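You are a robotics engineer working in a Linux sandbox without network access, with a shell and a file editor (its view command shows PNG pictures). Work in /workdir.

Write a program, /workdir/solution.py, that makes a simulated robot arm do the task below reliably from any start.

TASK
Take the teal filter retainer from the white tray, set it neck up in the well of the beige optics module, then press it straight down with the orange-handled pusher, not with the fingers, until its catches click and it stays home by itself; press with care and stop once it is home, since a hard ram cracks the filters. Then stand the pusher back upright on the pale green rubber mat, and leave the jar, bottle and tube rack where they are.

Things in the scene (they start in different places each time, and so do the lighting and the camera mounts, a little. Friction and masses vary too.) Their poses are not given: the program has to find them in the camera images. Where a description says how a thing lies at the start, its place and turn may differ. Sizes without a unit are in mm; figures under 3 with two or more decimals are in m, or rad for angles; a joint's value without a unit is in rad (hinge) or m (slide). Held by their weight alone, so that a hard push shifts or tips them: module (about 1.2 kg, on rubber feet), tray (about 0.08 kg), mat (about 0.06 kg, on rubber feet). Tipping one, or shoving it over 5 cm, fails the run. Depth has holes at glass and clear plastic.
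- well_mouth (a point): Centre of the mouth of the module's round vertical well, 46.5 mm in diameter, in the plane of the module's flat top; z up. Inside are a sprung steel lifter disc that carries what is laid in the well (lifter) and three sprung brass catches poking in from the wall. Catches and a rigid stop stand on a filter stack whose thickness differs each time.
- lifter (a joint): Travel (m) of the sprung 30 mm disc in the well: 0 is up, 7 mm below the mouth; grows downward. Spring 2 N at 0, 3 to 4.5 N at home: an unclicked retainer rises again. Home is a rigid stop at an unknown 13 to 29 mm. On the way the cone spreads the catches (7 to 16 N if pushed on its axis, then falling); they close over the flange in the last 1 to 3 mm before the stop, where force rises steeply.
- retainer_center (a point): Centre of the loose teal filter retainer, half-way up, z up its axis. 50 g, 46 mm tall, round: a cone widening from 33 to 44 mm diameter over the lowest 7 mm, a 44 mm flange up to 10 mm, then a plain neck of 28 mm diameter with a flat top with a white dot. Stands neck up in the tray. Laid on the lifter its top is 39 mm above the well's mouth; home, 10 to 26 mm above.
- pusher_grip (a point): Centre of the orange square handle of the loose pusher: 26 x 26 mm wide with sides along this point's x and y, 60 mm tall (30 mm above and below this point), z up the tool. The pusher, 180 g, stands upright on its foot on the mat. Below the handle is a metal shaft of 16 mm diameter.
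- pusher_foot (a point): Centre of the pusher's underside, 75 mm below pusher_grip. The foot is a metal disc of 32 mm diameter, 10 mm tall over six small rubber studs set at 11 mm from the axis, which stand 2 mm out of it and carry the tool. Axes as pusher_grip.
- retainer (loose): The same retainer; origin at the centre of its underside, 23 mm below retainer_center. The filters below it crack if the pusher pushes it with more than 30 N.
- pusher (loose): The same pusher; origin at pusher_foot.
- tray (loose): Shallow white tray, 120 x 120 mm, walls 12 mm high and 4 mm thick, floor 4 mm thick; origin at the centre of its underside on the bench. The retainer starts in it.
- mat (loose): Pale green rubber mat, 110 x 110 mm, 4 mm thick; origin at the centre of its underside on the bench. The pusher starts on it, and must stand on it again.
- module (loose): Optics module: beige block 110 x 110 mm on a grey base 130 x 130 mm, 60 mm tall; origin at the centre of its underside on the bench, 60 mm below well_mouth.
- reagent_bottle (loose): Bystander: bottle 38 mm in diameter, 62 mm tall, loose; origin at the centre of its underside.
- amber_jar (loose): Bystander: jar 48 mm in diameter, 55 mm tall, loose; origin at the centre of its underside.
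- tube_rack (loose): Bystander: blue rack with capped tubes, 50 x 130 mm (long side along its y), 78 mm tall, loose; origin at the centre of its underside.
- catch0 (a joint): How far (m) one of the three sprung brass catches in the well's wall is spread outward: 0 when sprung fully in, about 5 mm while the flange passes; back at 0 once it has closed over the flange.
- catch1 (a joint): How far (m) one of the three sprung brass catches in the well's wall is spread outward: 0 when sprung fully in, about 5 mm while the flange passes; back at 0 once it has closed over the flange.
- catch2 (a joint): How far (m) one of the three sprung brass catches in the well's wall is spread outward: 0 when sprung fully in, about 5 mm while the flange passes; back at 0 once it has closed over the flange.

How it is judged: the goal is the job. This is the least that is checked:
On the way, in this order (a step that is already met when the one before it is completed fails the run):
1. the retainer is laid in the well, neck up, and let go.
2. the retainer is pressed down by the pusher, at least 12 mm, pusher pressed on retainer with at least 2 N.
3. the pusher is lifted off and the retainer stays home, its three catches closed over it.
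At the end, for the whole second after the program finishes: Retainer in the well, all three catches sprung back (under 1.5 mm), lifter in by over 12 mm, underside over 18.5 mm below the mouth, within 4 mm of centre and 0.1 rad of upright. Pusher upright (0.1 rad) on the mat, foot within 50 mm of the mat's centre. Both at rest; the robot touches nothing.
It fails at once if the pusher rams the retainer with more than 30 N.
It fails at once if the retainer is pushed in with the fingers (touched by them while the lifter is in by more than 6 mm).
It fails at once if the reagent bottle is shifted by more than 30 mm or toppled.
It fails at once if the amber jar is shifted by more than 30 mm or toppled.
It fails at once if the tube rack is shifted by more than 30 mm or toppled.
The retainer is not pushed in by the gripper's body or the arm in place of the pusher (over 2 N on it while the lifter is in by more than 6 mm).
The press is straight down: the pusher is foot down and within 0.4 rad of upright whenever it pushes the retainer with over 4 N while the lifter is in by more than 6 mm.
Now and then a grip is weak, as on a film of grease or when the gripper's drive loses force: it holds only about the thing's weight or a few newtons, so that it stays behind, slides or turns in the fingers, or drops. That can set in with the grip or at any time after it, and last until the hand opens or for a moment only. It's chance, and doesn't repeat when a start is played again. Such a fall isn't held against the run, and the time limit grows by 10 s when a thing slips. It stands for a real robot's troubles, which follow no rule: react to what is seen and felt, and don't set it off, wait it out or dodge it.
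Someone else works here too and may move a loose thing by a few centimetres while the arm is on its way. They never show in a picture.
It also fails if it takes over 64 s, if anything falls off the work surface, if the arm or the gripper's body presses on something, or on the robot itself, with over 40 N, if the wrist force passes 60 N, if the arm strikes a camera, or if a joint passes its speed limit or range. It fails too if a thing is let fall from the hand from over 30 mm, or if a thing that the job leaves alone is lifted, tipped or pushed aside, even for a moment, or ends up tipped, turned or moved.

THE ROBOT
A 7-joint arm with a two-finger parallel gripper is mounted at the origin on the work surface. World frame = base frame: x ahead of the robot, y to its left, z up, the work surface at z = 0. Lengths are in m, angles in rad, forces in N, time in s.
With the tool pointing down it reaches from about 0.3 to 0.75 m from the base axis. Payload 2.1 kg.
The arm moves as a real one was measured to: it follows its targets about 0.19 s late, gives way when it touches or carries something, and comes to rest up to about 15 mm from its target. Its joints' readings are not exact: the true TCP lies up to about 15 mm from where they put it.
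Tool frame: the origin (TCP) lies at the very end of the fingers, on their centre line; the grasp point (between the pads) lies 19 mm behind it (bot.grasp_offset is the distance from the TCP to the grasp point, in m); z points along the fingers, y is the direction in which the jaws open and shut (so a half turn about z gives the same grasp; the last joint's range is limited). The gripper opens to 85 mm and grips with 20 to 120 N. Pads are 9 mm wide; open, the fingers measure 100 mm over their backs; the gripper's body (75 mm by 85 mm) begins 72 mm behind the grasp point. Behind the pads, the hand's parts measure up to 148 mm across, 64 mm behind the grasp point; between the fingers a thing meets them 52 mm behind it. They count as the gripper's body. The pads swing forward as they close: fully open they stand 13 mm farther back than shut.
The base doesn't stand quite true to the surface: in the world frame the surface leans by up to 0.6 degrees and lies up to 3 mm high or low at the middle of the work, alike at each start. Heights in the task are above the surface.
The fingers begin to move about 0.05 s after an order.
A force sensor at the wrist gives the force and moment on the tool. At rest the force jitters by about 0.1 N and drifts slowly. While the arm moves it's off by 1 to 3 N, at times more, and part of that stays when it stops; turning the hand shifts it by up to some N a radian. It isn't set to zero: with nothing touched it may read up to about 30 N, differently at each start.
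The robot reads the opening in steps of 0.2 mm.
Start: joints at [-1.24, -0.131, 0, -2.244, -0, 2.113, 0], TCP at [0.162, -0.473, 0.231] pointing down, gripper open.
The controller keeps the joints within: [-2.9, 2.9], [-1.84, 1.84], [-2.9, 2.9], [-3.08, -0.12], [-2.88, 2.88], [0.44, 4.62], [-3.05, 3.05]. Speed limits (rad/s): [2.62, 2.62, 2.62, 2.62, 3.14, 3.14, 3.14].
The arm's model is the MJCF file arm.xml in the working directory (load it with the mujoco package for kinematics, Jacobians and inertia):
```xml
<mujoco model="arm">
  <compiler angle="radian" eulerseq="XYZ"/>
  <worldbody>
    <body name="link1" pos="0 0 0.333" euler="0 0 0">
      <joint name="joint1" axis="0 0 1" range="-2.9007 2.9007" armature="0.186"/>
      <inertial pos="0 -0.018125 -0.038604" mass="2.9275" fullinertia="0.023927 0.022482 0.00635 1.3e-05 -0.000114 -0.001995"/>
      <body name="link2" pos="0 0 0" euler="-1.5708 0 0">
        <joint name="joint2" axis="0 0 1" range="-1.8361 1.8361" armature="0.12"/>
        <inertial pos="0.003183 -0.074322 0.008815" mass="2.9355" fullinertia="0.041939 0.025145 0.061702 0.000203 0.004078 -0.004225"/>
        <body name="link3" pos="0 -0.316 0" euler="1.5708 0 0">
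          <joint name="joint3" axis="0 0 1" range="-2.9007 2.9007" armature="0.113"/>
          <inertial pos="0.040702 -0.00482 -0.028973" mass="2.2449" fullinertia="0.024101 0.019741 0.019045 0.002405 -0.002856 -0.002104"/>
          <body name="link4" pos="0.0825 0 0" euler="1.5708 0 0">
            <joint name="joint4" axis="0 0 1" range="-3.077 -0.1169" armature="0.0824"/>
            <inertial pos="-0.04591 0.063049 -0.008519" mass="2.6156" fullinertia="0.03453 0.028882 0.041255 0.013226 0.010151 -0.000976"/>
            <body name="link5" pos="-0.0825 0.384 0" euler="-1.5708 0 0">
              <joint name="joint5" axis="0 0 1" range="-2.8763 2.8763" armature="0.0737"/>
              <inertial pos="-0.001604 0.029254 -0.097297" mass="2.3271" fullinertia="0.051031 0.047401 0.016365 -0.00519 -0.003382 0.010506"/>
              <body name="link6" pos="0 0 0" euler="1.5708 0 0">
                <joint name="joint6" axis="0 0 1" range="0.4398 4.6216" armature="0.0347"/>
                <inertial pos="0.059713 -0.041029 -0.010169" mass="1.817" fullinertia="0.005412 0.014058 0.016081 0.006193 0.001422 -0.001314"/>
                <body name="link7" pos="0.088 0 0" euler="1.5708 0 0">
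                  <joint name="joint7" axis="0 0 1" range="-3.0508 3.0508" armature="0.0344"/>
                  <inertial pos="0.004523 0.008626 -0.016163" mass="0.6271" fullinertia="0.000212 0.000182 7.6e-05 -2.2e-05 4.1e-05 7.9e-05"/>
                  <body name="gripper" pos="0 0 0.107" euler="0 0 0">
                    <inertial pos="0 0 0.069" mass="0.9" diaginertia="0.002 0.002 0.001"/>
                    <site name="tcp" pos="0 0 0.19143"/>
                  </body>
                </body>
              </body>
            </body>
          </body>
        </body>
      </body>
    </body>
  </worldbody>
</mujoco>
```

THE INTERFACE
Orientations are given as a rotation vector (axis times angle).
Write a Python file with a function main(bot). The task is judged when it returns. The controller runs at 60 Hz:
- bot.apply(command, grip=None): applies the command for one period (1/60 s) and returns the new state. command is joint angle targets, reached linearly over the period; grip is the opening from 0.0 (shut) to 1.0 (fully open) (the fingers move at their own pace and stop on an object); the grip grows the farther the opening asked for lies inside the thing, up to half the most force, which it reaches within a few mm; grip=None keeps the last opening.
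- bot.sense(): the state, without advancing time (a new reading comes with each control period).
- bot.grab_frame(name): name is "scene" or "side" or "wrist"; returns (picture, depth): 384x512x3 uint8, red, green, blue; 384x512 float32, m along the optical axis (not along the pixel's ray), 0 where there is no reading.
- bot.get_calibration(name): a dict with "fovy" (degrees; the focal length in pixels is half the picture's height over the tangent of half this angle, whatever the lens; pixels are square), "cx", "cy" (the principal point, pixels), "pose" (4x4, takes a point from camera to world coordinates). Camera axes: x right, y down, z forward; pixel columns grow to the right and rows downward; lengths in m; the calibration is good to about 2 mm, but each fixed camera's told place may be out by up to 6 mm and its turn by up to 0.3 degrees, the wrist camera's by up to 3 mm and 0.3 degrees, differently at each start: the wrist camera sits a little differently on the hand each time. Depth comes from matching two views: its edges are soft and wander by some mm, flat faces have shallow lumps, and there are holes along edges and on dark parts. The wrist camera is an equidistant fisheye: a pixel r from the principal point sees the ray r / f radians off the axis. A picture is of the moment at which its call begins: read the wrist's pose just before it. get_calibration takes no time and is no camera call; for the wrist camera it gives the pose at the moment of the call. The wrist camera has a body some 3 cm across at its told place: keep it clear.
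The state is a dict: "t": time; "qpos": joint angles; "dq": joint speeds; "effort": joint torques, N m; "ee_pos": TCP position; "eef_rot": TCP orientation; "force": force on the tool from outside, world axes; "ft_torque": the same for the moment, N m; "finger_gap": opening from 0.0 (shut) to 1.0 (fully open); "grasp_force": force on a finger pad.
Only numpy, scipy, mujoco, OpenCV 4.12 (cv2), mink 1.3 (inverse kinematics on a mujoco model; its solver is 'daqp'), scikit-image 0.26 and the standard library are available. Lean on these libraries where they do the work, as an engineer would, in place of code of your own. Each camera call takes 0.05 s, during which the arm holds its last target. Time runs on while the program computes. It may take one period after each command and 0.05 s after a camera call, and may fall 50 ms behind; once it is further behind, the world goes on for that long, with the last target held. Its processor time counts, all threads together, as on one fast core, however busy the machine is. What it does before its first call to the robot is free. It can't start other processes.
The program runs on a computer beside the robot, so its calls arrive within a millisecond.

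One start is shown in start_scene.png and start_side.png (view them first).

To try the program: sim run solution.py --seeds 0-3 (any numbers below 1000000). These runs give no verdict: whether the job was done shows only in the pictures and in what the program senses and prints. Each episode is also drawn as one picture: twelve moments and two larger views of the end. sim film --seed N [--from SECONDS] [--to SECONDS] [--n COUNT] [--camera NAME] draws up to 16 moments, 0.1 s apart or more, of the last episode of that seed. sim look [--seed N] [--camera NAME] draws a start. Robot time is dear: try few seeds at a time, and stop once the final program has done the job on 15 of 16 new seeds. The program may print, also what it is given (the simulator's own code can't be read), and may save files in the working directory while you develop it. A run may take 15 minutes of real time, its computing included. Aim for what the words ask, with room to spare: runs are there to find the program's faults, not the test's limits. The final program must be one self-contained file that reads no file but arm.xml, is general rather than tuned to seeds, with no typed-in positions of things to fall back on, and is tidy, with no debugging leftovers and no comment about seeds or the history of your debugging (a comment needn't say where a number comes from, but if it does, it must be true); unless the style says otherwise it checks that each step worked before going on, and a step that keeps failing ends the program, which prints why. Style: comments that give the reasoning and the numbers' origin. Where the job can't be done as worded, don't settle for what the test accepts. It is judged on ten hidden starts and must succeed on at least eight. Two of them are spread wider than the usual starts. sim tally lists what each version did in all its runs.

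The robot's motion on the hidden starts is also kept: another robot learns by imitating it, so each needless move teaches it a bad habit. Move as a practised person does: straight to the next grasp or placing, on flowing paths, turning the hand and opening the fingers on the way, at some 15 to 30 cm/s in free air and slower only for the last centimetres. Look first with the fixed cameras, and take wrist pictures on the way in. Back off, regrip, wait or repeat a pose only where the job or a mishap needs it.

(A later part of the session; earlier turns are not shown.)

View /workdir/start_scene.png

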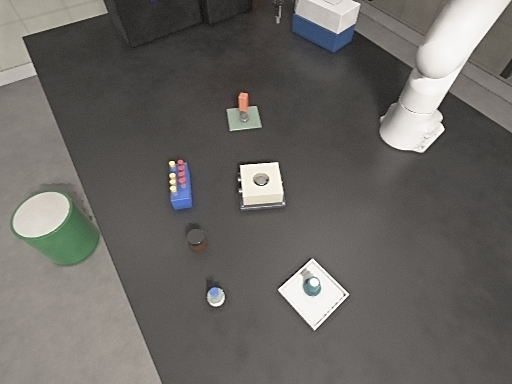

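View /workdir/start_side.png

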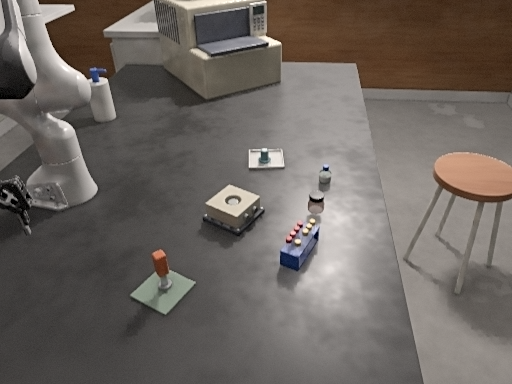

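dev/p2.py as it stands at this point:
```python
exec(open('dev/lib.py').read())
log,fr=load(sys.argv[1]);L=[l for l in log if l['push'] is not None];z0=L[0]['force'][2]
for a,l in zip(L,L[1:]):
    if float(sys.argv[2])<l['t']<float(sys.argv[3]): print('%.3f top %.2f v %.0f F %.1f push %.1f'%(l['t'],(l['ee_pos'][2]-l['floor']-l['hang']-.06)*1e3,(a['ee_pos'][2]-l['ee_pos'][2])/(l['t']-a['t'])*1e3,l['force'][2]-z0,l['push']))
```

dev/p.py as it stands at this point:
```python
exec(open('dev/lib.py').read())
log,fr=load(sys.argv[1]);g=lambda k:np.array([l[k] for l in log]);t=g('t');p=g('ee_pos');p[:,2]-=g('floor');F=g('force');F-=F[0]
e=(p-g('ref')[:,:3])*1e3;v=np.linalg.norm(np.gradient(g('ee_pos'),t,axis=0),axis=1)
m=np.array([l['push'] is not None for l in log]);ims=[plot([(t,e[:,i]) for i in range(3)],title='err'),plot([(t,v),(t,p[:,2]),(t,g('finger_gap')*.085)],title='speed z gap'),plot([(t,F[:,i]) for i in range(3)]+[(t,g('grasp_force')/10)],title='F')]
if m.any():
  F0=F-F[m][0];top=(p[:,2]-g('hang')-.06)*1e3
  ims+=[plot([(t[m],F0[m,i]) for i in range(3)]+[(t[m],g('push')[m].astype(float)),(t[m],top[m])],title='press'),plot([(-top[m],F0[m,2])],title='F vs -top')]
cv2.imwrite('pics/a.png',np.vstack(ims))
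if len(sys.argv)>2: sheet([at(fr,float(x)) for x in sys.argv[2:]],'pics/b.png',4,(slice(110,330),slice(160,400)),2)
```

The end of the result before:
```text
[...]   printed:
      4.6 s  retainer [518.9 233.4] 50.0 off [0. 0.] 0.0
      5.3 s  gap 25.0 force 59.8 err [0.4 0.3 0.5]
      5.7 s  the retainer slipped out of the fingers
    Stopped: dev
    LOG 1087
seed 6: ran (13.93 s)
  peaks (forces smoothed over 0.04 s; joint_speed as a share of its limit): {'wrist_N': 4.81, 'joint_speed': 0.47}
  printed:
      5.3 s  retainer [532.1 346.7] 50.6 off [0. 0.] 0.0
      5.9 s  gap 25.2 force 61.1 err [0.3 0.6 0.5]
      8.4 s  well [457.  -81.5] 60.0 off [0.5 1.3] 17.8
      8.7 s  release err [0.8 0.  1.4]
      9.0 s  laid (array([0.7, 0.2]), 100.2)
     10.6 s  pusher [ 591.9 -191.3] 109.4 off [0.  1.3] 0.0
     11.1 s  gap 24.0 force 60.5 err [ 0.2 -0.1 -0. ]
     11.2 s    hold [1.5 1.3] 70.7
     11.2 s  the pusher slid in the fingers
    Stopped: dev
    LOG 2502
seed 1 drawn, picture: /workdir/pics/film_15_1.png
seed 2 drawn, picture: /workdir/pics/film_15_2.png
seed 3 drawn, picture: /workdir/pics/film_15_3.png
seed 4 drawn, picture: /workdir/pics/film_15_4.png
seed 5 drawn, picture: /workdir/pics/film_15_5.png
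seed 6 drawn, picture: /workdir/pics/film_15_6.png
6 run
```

```bash
cd /workdir; cat > dev/q.py <<'E'
exec(open('dev/lib.py').read())
L=[]
for a in sys.argv[1:]:
    k,*ts=a.split(',');log,fr=load(k);fr=[f for f in fr if f[0]=='wrist'];L+=[at(fr,float(t)) for t in ts]
sheet(L,'pics/b.png',5,(slice(90,340),slice(140,400)),1.5)
E
python dev/q.py 0139,7.2,7.6,8,8.3,8.6 2261,6.9,7.1,7.3,7.6,8.2 5601,3.1,3.35,3.5,3.7,4.4 1087,5.3,5.5,5.7,5.9,6.6 2502,10.3,10.6,11.15,11.3,12; python dev/p.py 0672; python dev/p2.py 0672 11.6 13
```

View /workdir/pics/b.png

View /workdir/pics/a.png

```text
11.617 top 27.45 v 14 F 3.2 push 5.7
11.633 top 27.30 v 9 F 3.2 push 6.2
11.650 top 27.21 v 5 F 2.5 push 6.6
11.667 top 27.08 v 8 F 1.9 push 7.1
11.683 top 26.88 v 12 F 2.6 push 7.3
11.700 top 26.67 v 13 F 3.8 push 7.6
11.717 top 26.42 v 15 F 5.4 push 7.8
11.733 top 26.20 v 13 F 6.1 push 8.0
11.750 top 26.00 v 12 F 6.6 push 8.3
11.767 top 25.88 v 7 F 6.7 push 8.7
11.783 top 25.78 v 6 F 6.0 push 9.1
11.800 top 25.71 v 4 F 6.0 push 9.7
11.817 top 25.62 v 6 F 6.2 push 10.1
11.833 top 25.51 v 7 F 6.7 push 10.6
11.850 top 25.40 v 6 F 7.1 push 11.0
11.867 top 25.29 v 7 F 7.5 push 11.4
11.883 top 25.13 v 9 F 8.1 push 11.8
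11.900 top 24.94 v 11 F 7.7 push 12.1
11.917 top 24.78 v 10 F 7.8 push 12.4
11.933 top 24.48 v 18 F 8.3 push 12.6
11.950 top 24.20 v 16 F 8.6 push 12.7
11.967 top 23.87 v 20 F 8.7 push 12.8
11.983 top 23.53 v 21 F 8.8 push 12.8
12.000 top 23.13 v 24 F 9.1 push 12.7
12.017 top 22.75 v 23 F 9.0 push 12.7
12.033 top 22.35 v 24 F 9.5 push 12.6
12.050 top 21.95 v 24 F 10.0 push 12.6
12.067 top 21.53 v 26 F 9.2 push 12.5
12.083 top 21.10 v 25 F 8.2 push 4.9
12.100 top 20.63 v 28 F 9.0 push 4.9
12.117 top 20.12 v 30 F 6.3 push 4.9
12.133 top 19.48 v 39 F 5.4 push 4.7
12.150 top 18.97 v 31 F 4.3 push 4.6
12.167 top 18.35 v 37 F 3.0 push 4.6
12.183 top 17.85 v 30 F 1.9 push 3.5
12.200 top 17.37 v 28 F 1.3 push 2.5
12.217 top 16.98 v 24 F 2.1 push 2.0
12.233 top 16.60 v 23 F 1.9 push 2.0
12.250 top 16.27 v 20 F 1.7 push 2.0
12.267 top 16.01 v 16 F 1.3 push 2.1
12.283 top 15.79 v 13 F 0.7 push 2.2
12.300 top 15.66 v 8 F 0.5 push 1.7
12.317 top 15.52 v 8 F 0.3 push 1.5
12.333 top 15.40 v 7 F 0.9 push 1.3
12.350 top 15.27 v 7 F 1.5 push 1.7
12.367 top 15.20 v 4 F 1.7 push 2.1
12.383 top 15.18 v 2 F 1.8 push 2.6
12.400 top 15.19 v -1 F 2.0 push 3.3
12.417 top 15.16 v 2 F 2.3 push 4.0
12.433 top 15.16 v 0 F 2.3 push 4.6
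12.450 top 15.19 v -2 F 2.2 push 5.1
12.467 top 15.15 v 2 F 2.3 push 5.6
12.483 top 15.10 v 3 F 2.5 push 6.2
12.500 top 15.07 v 2 F 2.6 push 6.8
12.517 top 14.97 v 6 F 2.8 push 7.2
12.533 top 14.83 v 8 F 2.7 push 3.9
12.550 top 14.67 v 10 F 4.2 push 3.7
12.567 top 14.53 v 9 F 5.8 push 4.1
12.583 top 14.51 v 1 F 5.8 push 4.7
12.600 top 14.51 v -0 F 5.7 push 5.4
12.617 top 14.55 v -2 F 5.5 push 6.0
12.633 top 14.58 v -2 F 5.5 push 6.6
12.650 top 14.58 v 0 F 5.3 push 7.2
12.667 top 14.59 v -1 F 5.2 push 7.8
12.683 top 14.56 v 2 F 5.2 push 8.4
12.700 top 14.58 v -1 F 5.4 push 8.9
12.717 top 14.56 v 1 F 5.6 push 9.5
12.733 top 14.50 v 3 F 6.2 push 10.1
12.750 top 14.46 v 3 F 6.8 push 10.6
12.767 top 14.42 v 2 F 7.6 push 11.1
12.783 top 14.38 v 2 F 8.0 push 11.7
12.800 top 14.33 v 3 F 8.5 push 12.2
12.817 top 14.31 v 1 F 9.0 push 12.8
12.833 top 14.24 v 4 F 9.5 push 13.3
12.850 top 14.21 v 2 F 10.2 push 13.9
12.867 top 14.19 v 2 F 10.6 push 14.5
12.883 top 14.15 v 2 F 11.3 push 15.0
12.900 top 14.10 v 3 F 11.9 push 15.5
12.917 top 14.08 v 1 F 12.5 push 16.1
```

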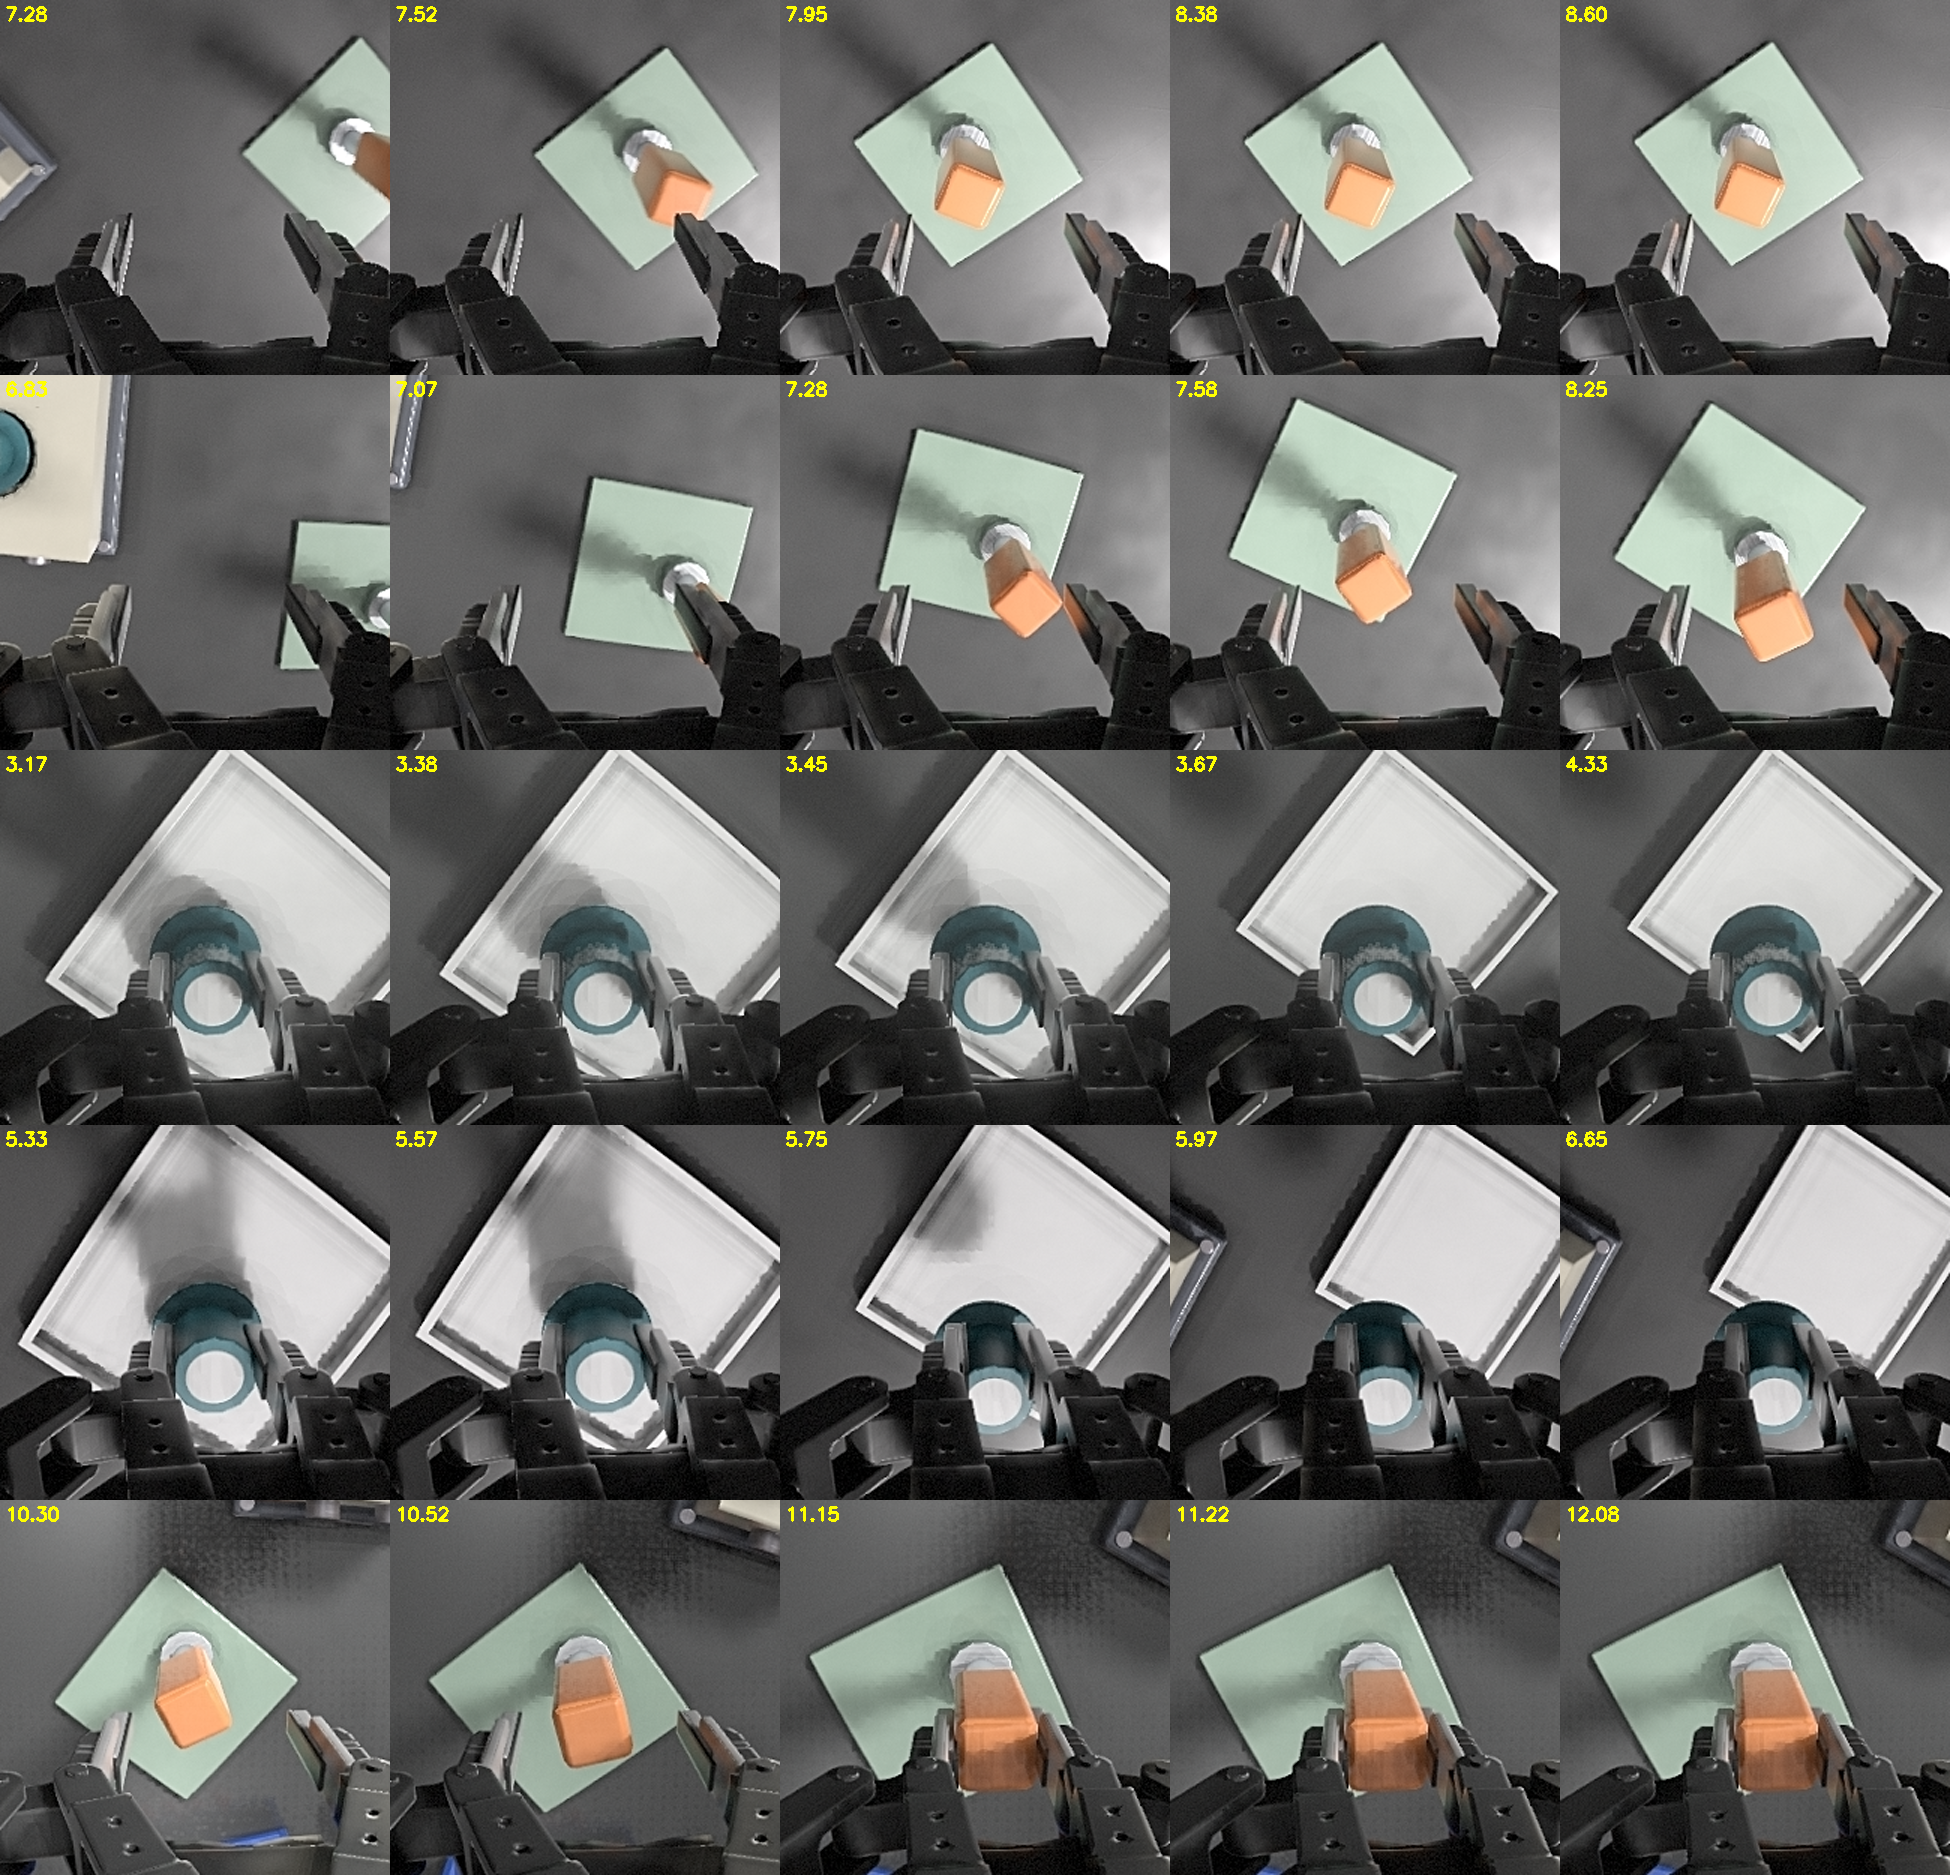

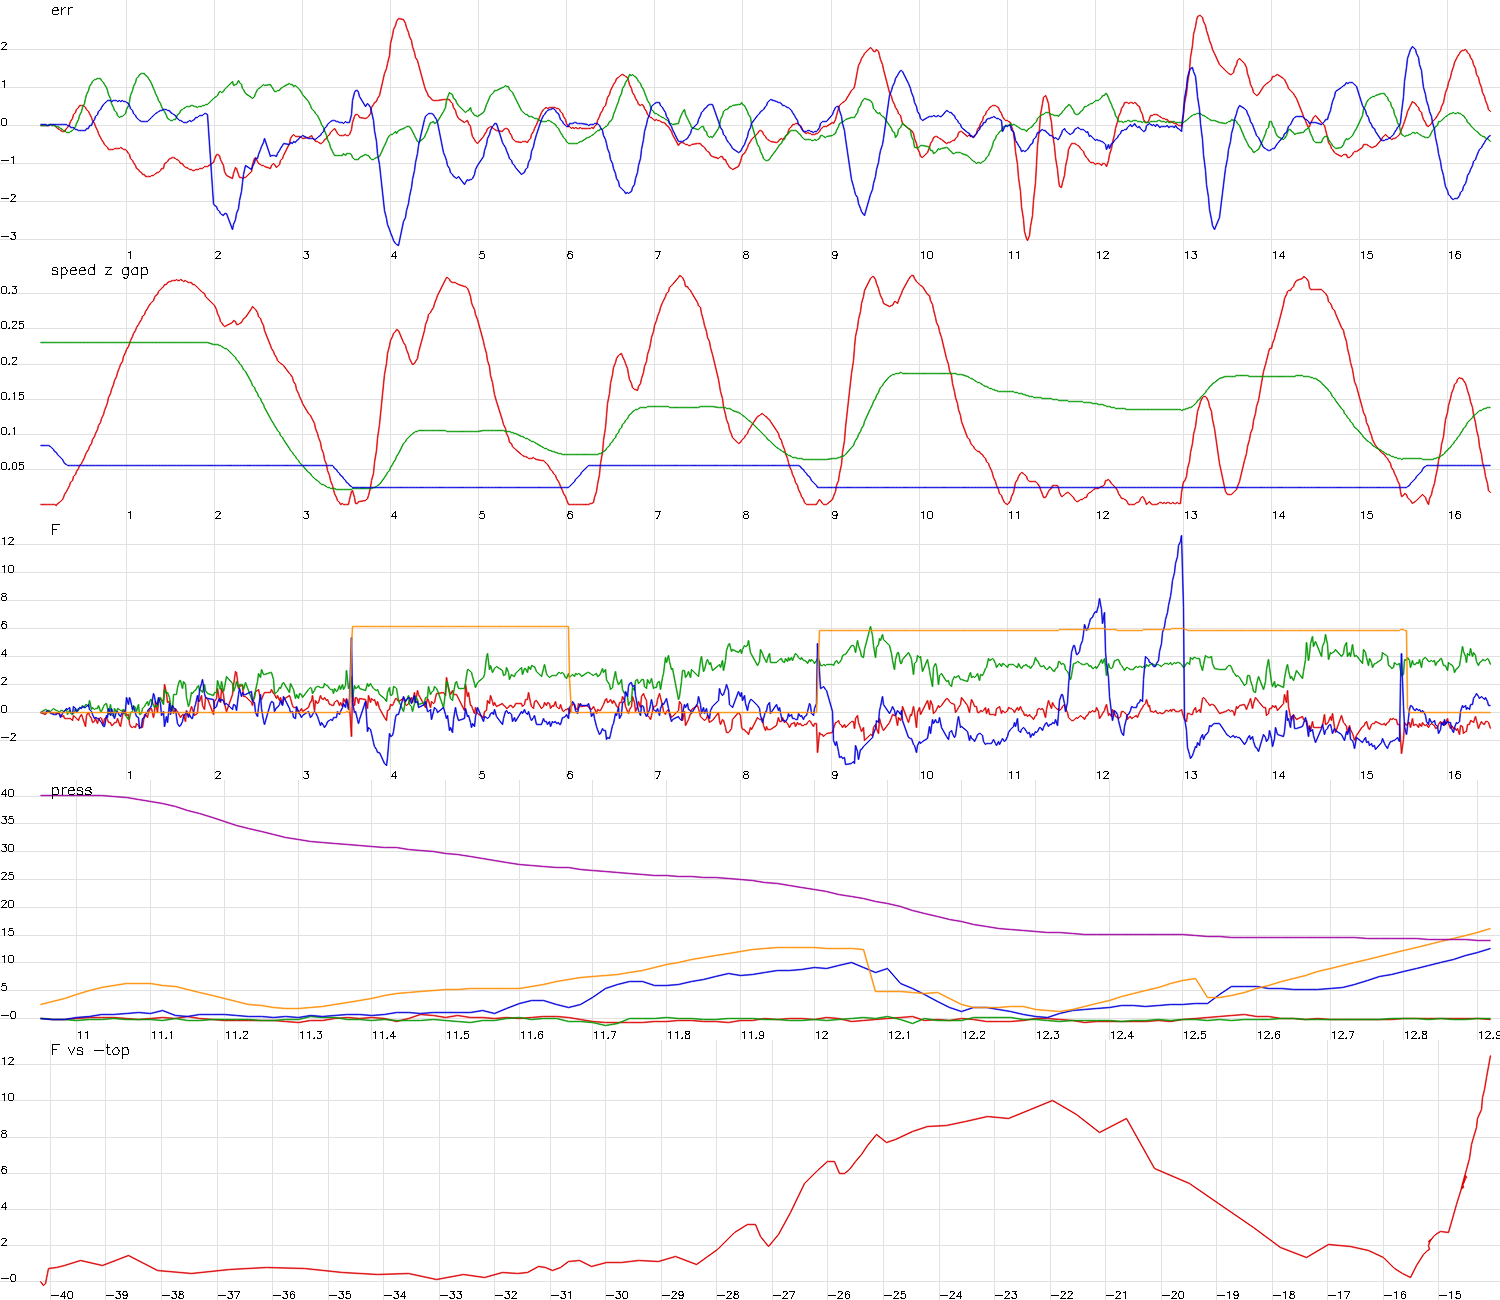

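```bash
cd /workdir; cat > dev/f.py <<'E'
exec(open('dev/lib.py').read())
log,fr=load('1087')
for l in log:
    if 5.1<l['t']<6.1: print('%.2f gap %.1f gf %.1f'%(l['t'],l['finger_gap']*85,l['grasp_force']),l['force'].round(1),end=' | ')
print()
ims=[]
def toolpts(s,c,z):
    R=Rotation.from_rotvec(s['eef_rot']).as_matrix();rays=pixel_rays(c,z.shape,True)[0]
    return ((rays*z[...,None])@c['pose'][:3,:3].T+c['pose'][:3,3]-s['ee_pos'])@R
for k in('2519','1087','0672'):
    f=[f for f in load(k)[1] if f[0]=='wrist'][0];z=f[4]*1e-4;P=toolpts(f[1],f[2],z)
    cm=lambda a:cv2.applyColorMap(np.uint8(np.clip(a,0,1)*255),cv2.COLORMAP_TURBO)*(z>0)[...,None].astype(np.uint8)
    ims.append(np.vstack([cv2.resize(a[215:,100:460],None,fx=1.8,fy=1.8,interpolation=0) for a in(f[3][...,::-1],cm((P[...,0]+.04)/.05),cm((P[...,0]*200)%1),cm((P[...,2]+.13)/.14))]))
cv2.imwrite('pics/b.png',np.hstack(ims))
E
python dev/f.py
```

View /workdir/pics/b.png

```text
5.12 gap 42.6 gf 0.0 [ 0.1 -6.9 -1.5] | 5.13 gap 40.2 gf 0.0 [ 0.6 -6.8 -0.8] | 5.15 gap 37.7 gf 0.0 [ 0.4 -6.7 -0.6] | 5.17 gap 35.3 gf 0.0 [ 0.7 -6.7 -0.9] | 5.18 gap 32.7 gf 0.0 [ 0.3 -7.  -0.9] | 5.20 gap 30.1 gf 0.0 [ 0.4 -6.8 -1. ] | 5.22 gap 27.7 gf 1.2 [ 0.7 -8.2  0.4] | 5.23 gap 25.7 gf 43.5 [-3.5 -8.5  8.8] | 5.25 gap 25.0 gf 60.0 [ 0.9 -6.5 -0.2] | 5.27 gap 25.0 gf 59.8 [ 0.5 -6.9 -0.8] | 5.28 gap 25.0 gf 59.8 [ 0.7 -6.9 -0.9] | 5.30 gap 25.0 gf 59.8 [ 0.9 -6.9 -1.2] | 5.32 gap 25.0 gf 59.8 [ 0.6 -6.9 -1.5] | 5.33 gap 25.0 gf 59.8 [ 0.2 -7.2 -2.1] | 5.40 gap 25.0 gf 59.8 [ 0.5 -7.  -2.2] | 5.42 gap 25.0 gf 59.8 [ 0.4 -7.1 -2.5] | 5.43 gap 25.0 gf 59.8 [ 0.6 -7.1 -2.3] | 5.45 gap 25.0 gf 59.8 [ 0.5 -7.  -2.6] | 5.47 gap 25.0 gf 59.8 [ 0.7 -6.8 -3. ] | 5.48 gap 25.0 gf 59.8 [ 0.4 -7.3 -3.5] | 5.50 gap 25.0 gf 59.8 [ 0.4 -6.8 -3.3] | 5.52 gap 25.0 gf 59.8 [ 0.1 -6.8 -3.5] | 5.53 gap 25.0 gf 59.8 [ 0.5 -6.7 -4. ] | 5.55 gap 25.0 gf 59.8 [ 0.7 -6.6 -4. ] | 5.57 gap 25.0 gf 59.8 [ 0.6 -6.7 -3.6] | 5.63 gap 25.0 gf 59.8 [-0.7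 -6.  -3.4] | 5.65 gap 25.0 gf 59.8 [-1.1 -5.8 -3.4] | 5.67 gap 25.0 gf 59.8 [-0.2 -6.6 -2.8] | 5.68 gap 25.0 gf 59.8 [ 0.2 -6.9 -2. ] | 5.70 gap 25.0 gf 59.8 [ 0.4 -6.3 -1.8] | 5.72 gap 22.1 gf 5.8 [ 1.5 -4.3 -1.9] | 5.73 gap 18.5 gf 25.7 [ 0.2 -4.9 -1.5] | 5.75 gap 17.5 gf 40.1 [-0.  -4.7 -1.3] | 5.82 gap 17.1 gf 42.6 [ 0.5 -7.2  0.6] | 5.83 gap 17.1 gf 42.6 [ 0.5 -7.9 -0.2] | 5.85 gap 17.1 gf 42.6 [ 1.5 -8.3  0.5] | 5.87 gap 17.1 gf 42.6 [ 0.5 -8.6  0.1] | 5.88 gap 17.1 gf 42.6 [ 0.7 -8.5  0.3] | 5.90 gap 17.1 gf 42.6 [ 0.6 -8.5  0.7] | 5.92 gap 17.1 gf 42.6 [ 0.5 -8.5  0.8] | 5.93 gap 17.1 gf 42.6 [ 0.5 -8.5  0.6] | 5.95 gap 17.1 gf 42.6 [ 0.5 -8.6  0.6] | 5.97 gap 17.1 gf 42.6 [ 0.5 -8.7  0.5] | 6.03 gap 17.1 gf 42.6 [ 0.4 -7.4 -1.5] | 6.05 gap 17.1 gf 42.6 [ 0.5 -7.3 -1.7] | 6.07 gap 17.1 gf 42.6 [ 0.6 -7.3 -1.5] | 6.08 gap 17.1 gf 42.6 [ 0.7 -7.1 -1.5] |
```

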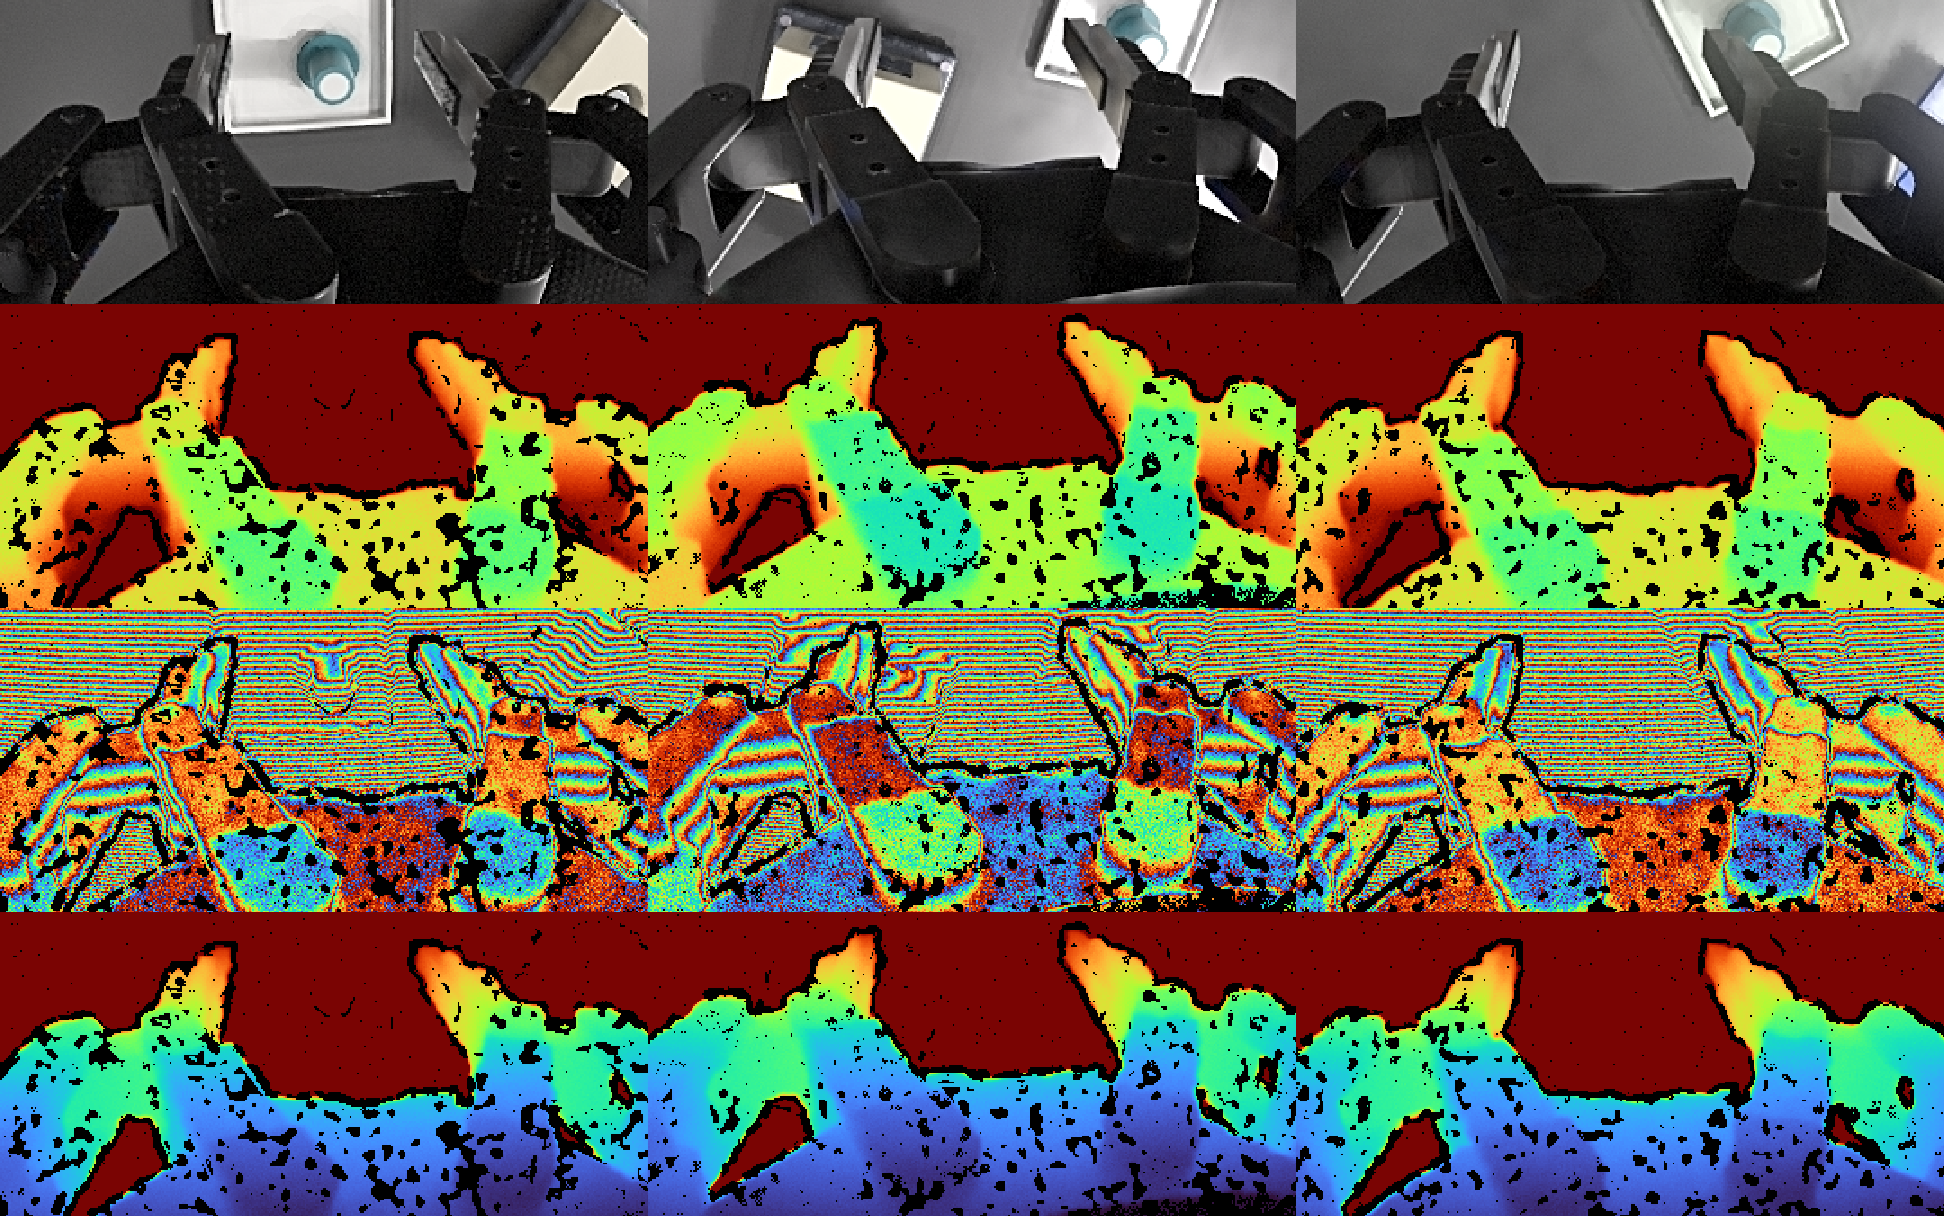

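```bash
cd /workdir; cat > dev/f.py <<'E'
exec(open('dev/lib.py').read())
def toolpts(s,c,z):
    R=Rotation.from_rotvec(s['eef_rot']).as_matrix();rays=pixel_rays(c,z.shape,True)[0]
    return ((rays*z[...,None])@c['pose'][:3,:3].T+c['pose'][:3,3]-s['ee_pos'])@R
xs=[]
for fn in sorted(glob.glob('data/run_*')):
    k=fn[9:13];fr=[f for f in pickle.load(open(fn,'rb'))[1] if f[0]=='wrist'];o=[]
    for f in fr[:12:4]:
        z=f[4]*1e-4;P=toolpts(f[1],f[2],z)[z>0];Q=P[(abs(P[:,1])<.004)&(P[:,2]<-.08)&(P[:,2]>-.105)&(abs(P[:,0])<.03)]
        o.append((len(Q),round(float(np.median(Q[:,0]))*1e3,2),round(float(Q[:,0].std())*1e3,2)))
    print(k,o);xs.append(o[0][1])
print(np.mean(xs),min(xs),max(xs),len(xs))
if len(sys.argv)>1:
  ims=[]
  for k,t in(('0139',8),('2261',7.3),('2502',10.5),('5601',3.38),('1087',5.33),('2519',8.3)):
    f=at(load(k)[1],t);v=view(f);c=(slice(160,300),slice(220,340));im=f[3].astype(int)
    ims.append(np.vstack([cv2.resize(a[c],None,fx=2.6,fy=2.6,interpolation=0) for a in(f[3][...,::-1],cv2.applyColorMap(v.hsv[...,1],cv2.COLORMAP_TURBO),cv2.applyColorMap(np.uint8(np.clip((im[...,0]-im[...,1])*3+128,0,255)),cv2.COLORMAP_TURBO),cv2.applyColorMap(np.uint8(np.clip((v.height-(.07 if k in('0139','2261','2502','2519') else .02))*5000,0,255)),cv2.COLORMAP_TURBO)*v.valid[...,None].astype(np.uint8))]))
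  cv2.imwrite('pics/b.png',np.hstack(ims))
E
python dev/f.py 1
```

View /workdir/pics/b.png

```text
0139 [(732, -9.93, 1.08), (610, -9.85, 1.05), (616, -9.75, 1.24)]
0672 [(628, -10.59, 1.55), (673, -10.55, 1.39), (563, -10.52, 1.55)]
1087 [(618, -14.42, 1.21), (611, -14.53, 1.16), (695, -14.45, 1.13)]
2261 [(608, -12.15, 1.47), (599, -12.09, 1.13), (515, -12.14, 1.49)]
2502 [(486, -11.43, 1.9), (535, -11.56, 1.59), (518, -11.56, 1.62)]
2519 [(537, -10.19, 1.38), (583, -10.12, 1.52), (576, -9.97, 1.31)]
5601 [(701, -12.83, 1.13), (711, -12.82, 1.0), (782, -12.78, 1.04)]
-11.648571428571428 -14.42 -9.93 7
```

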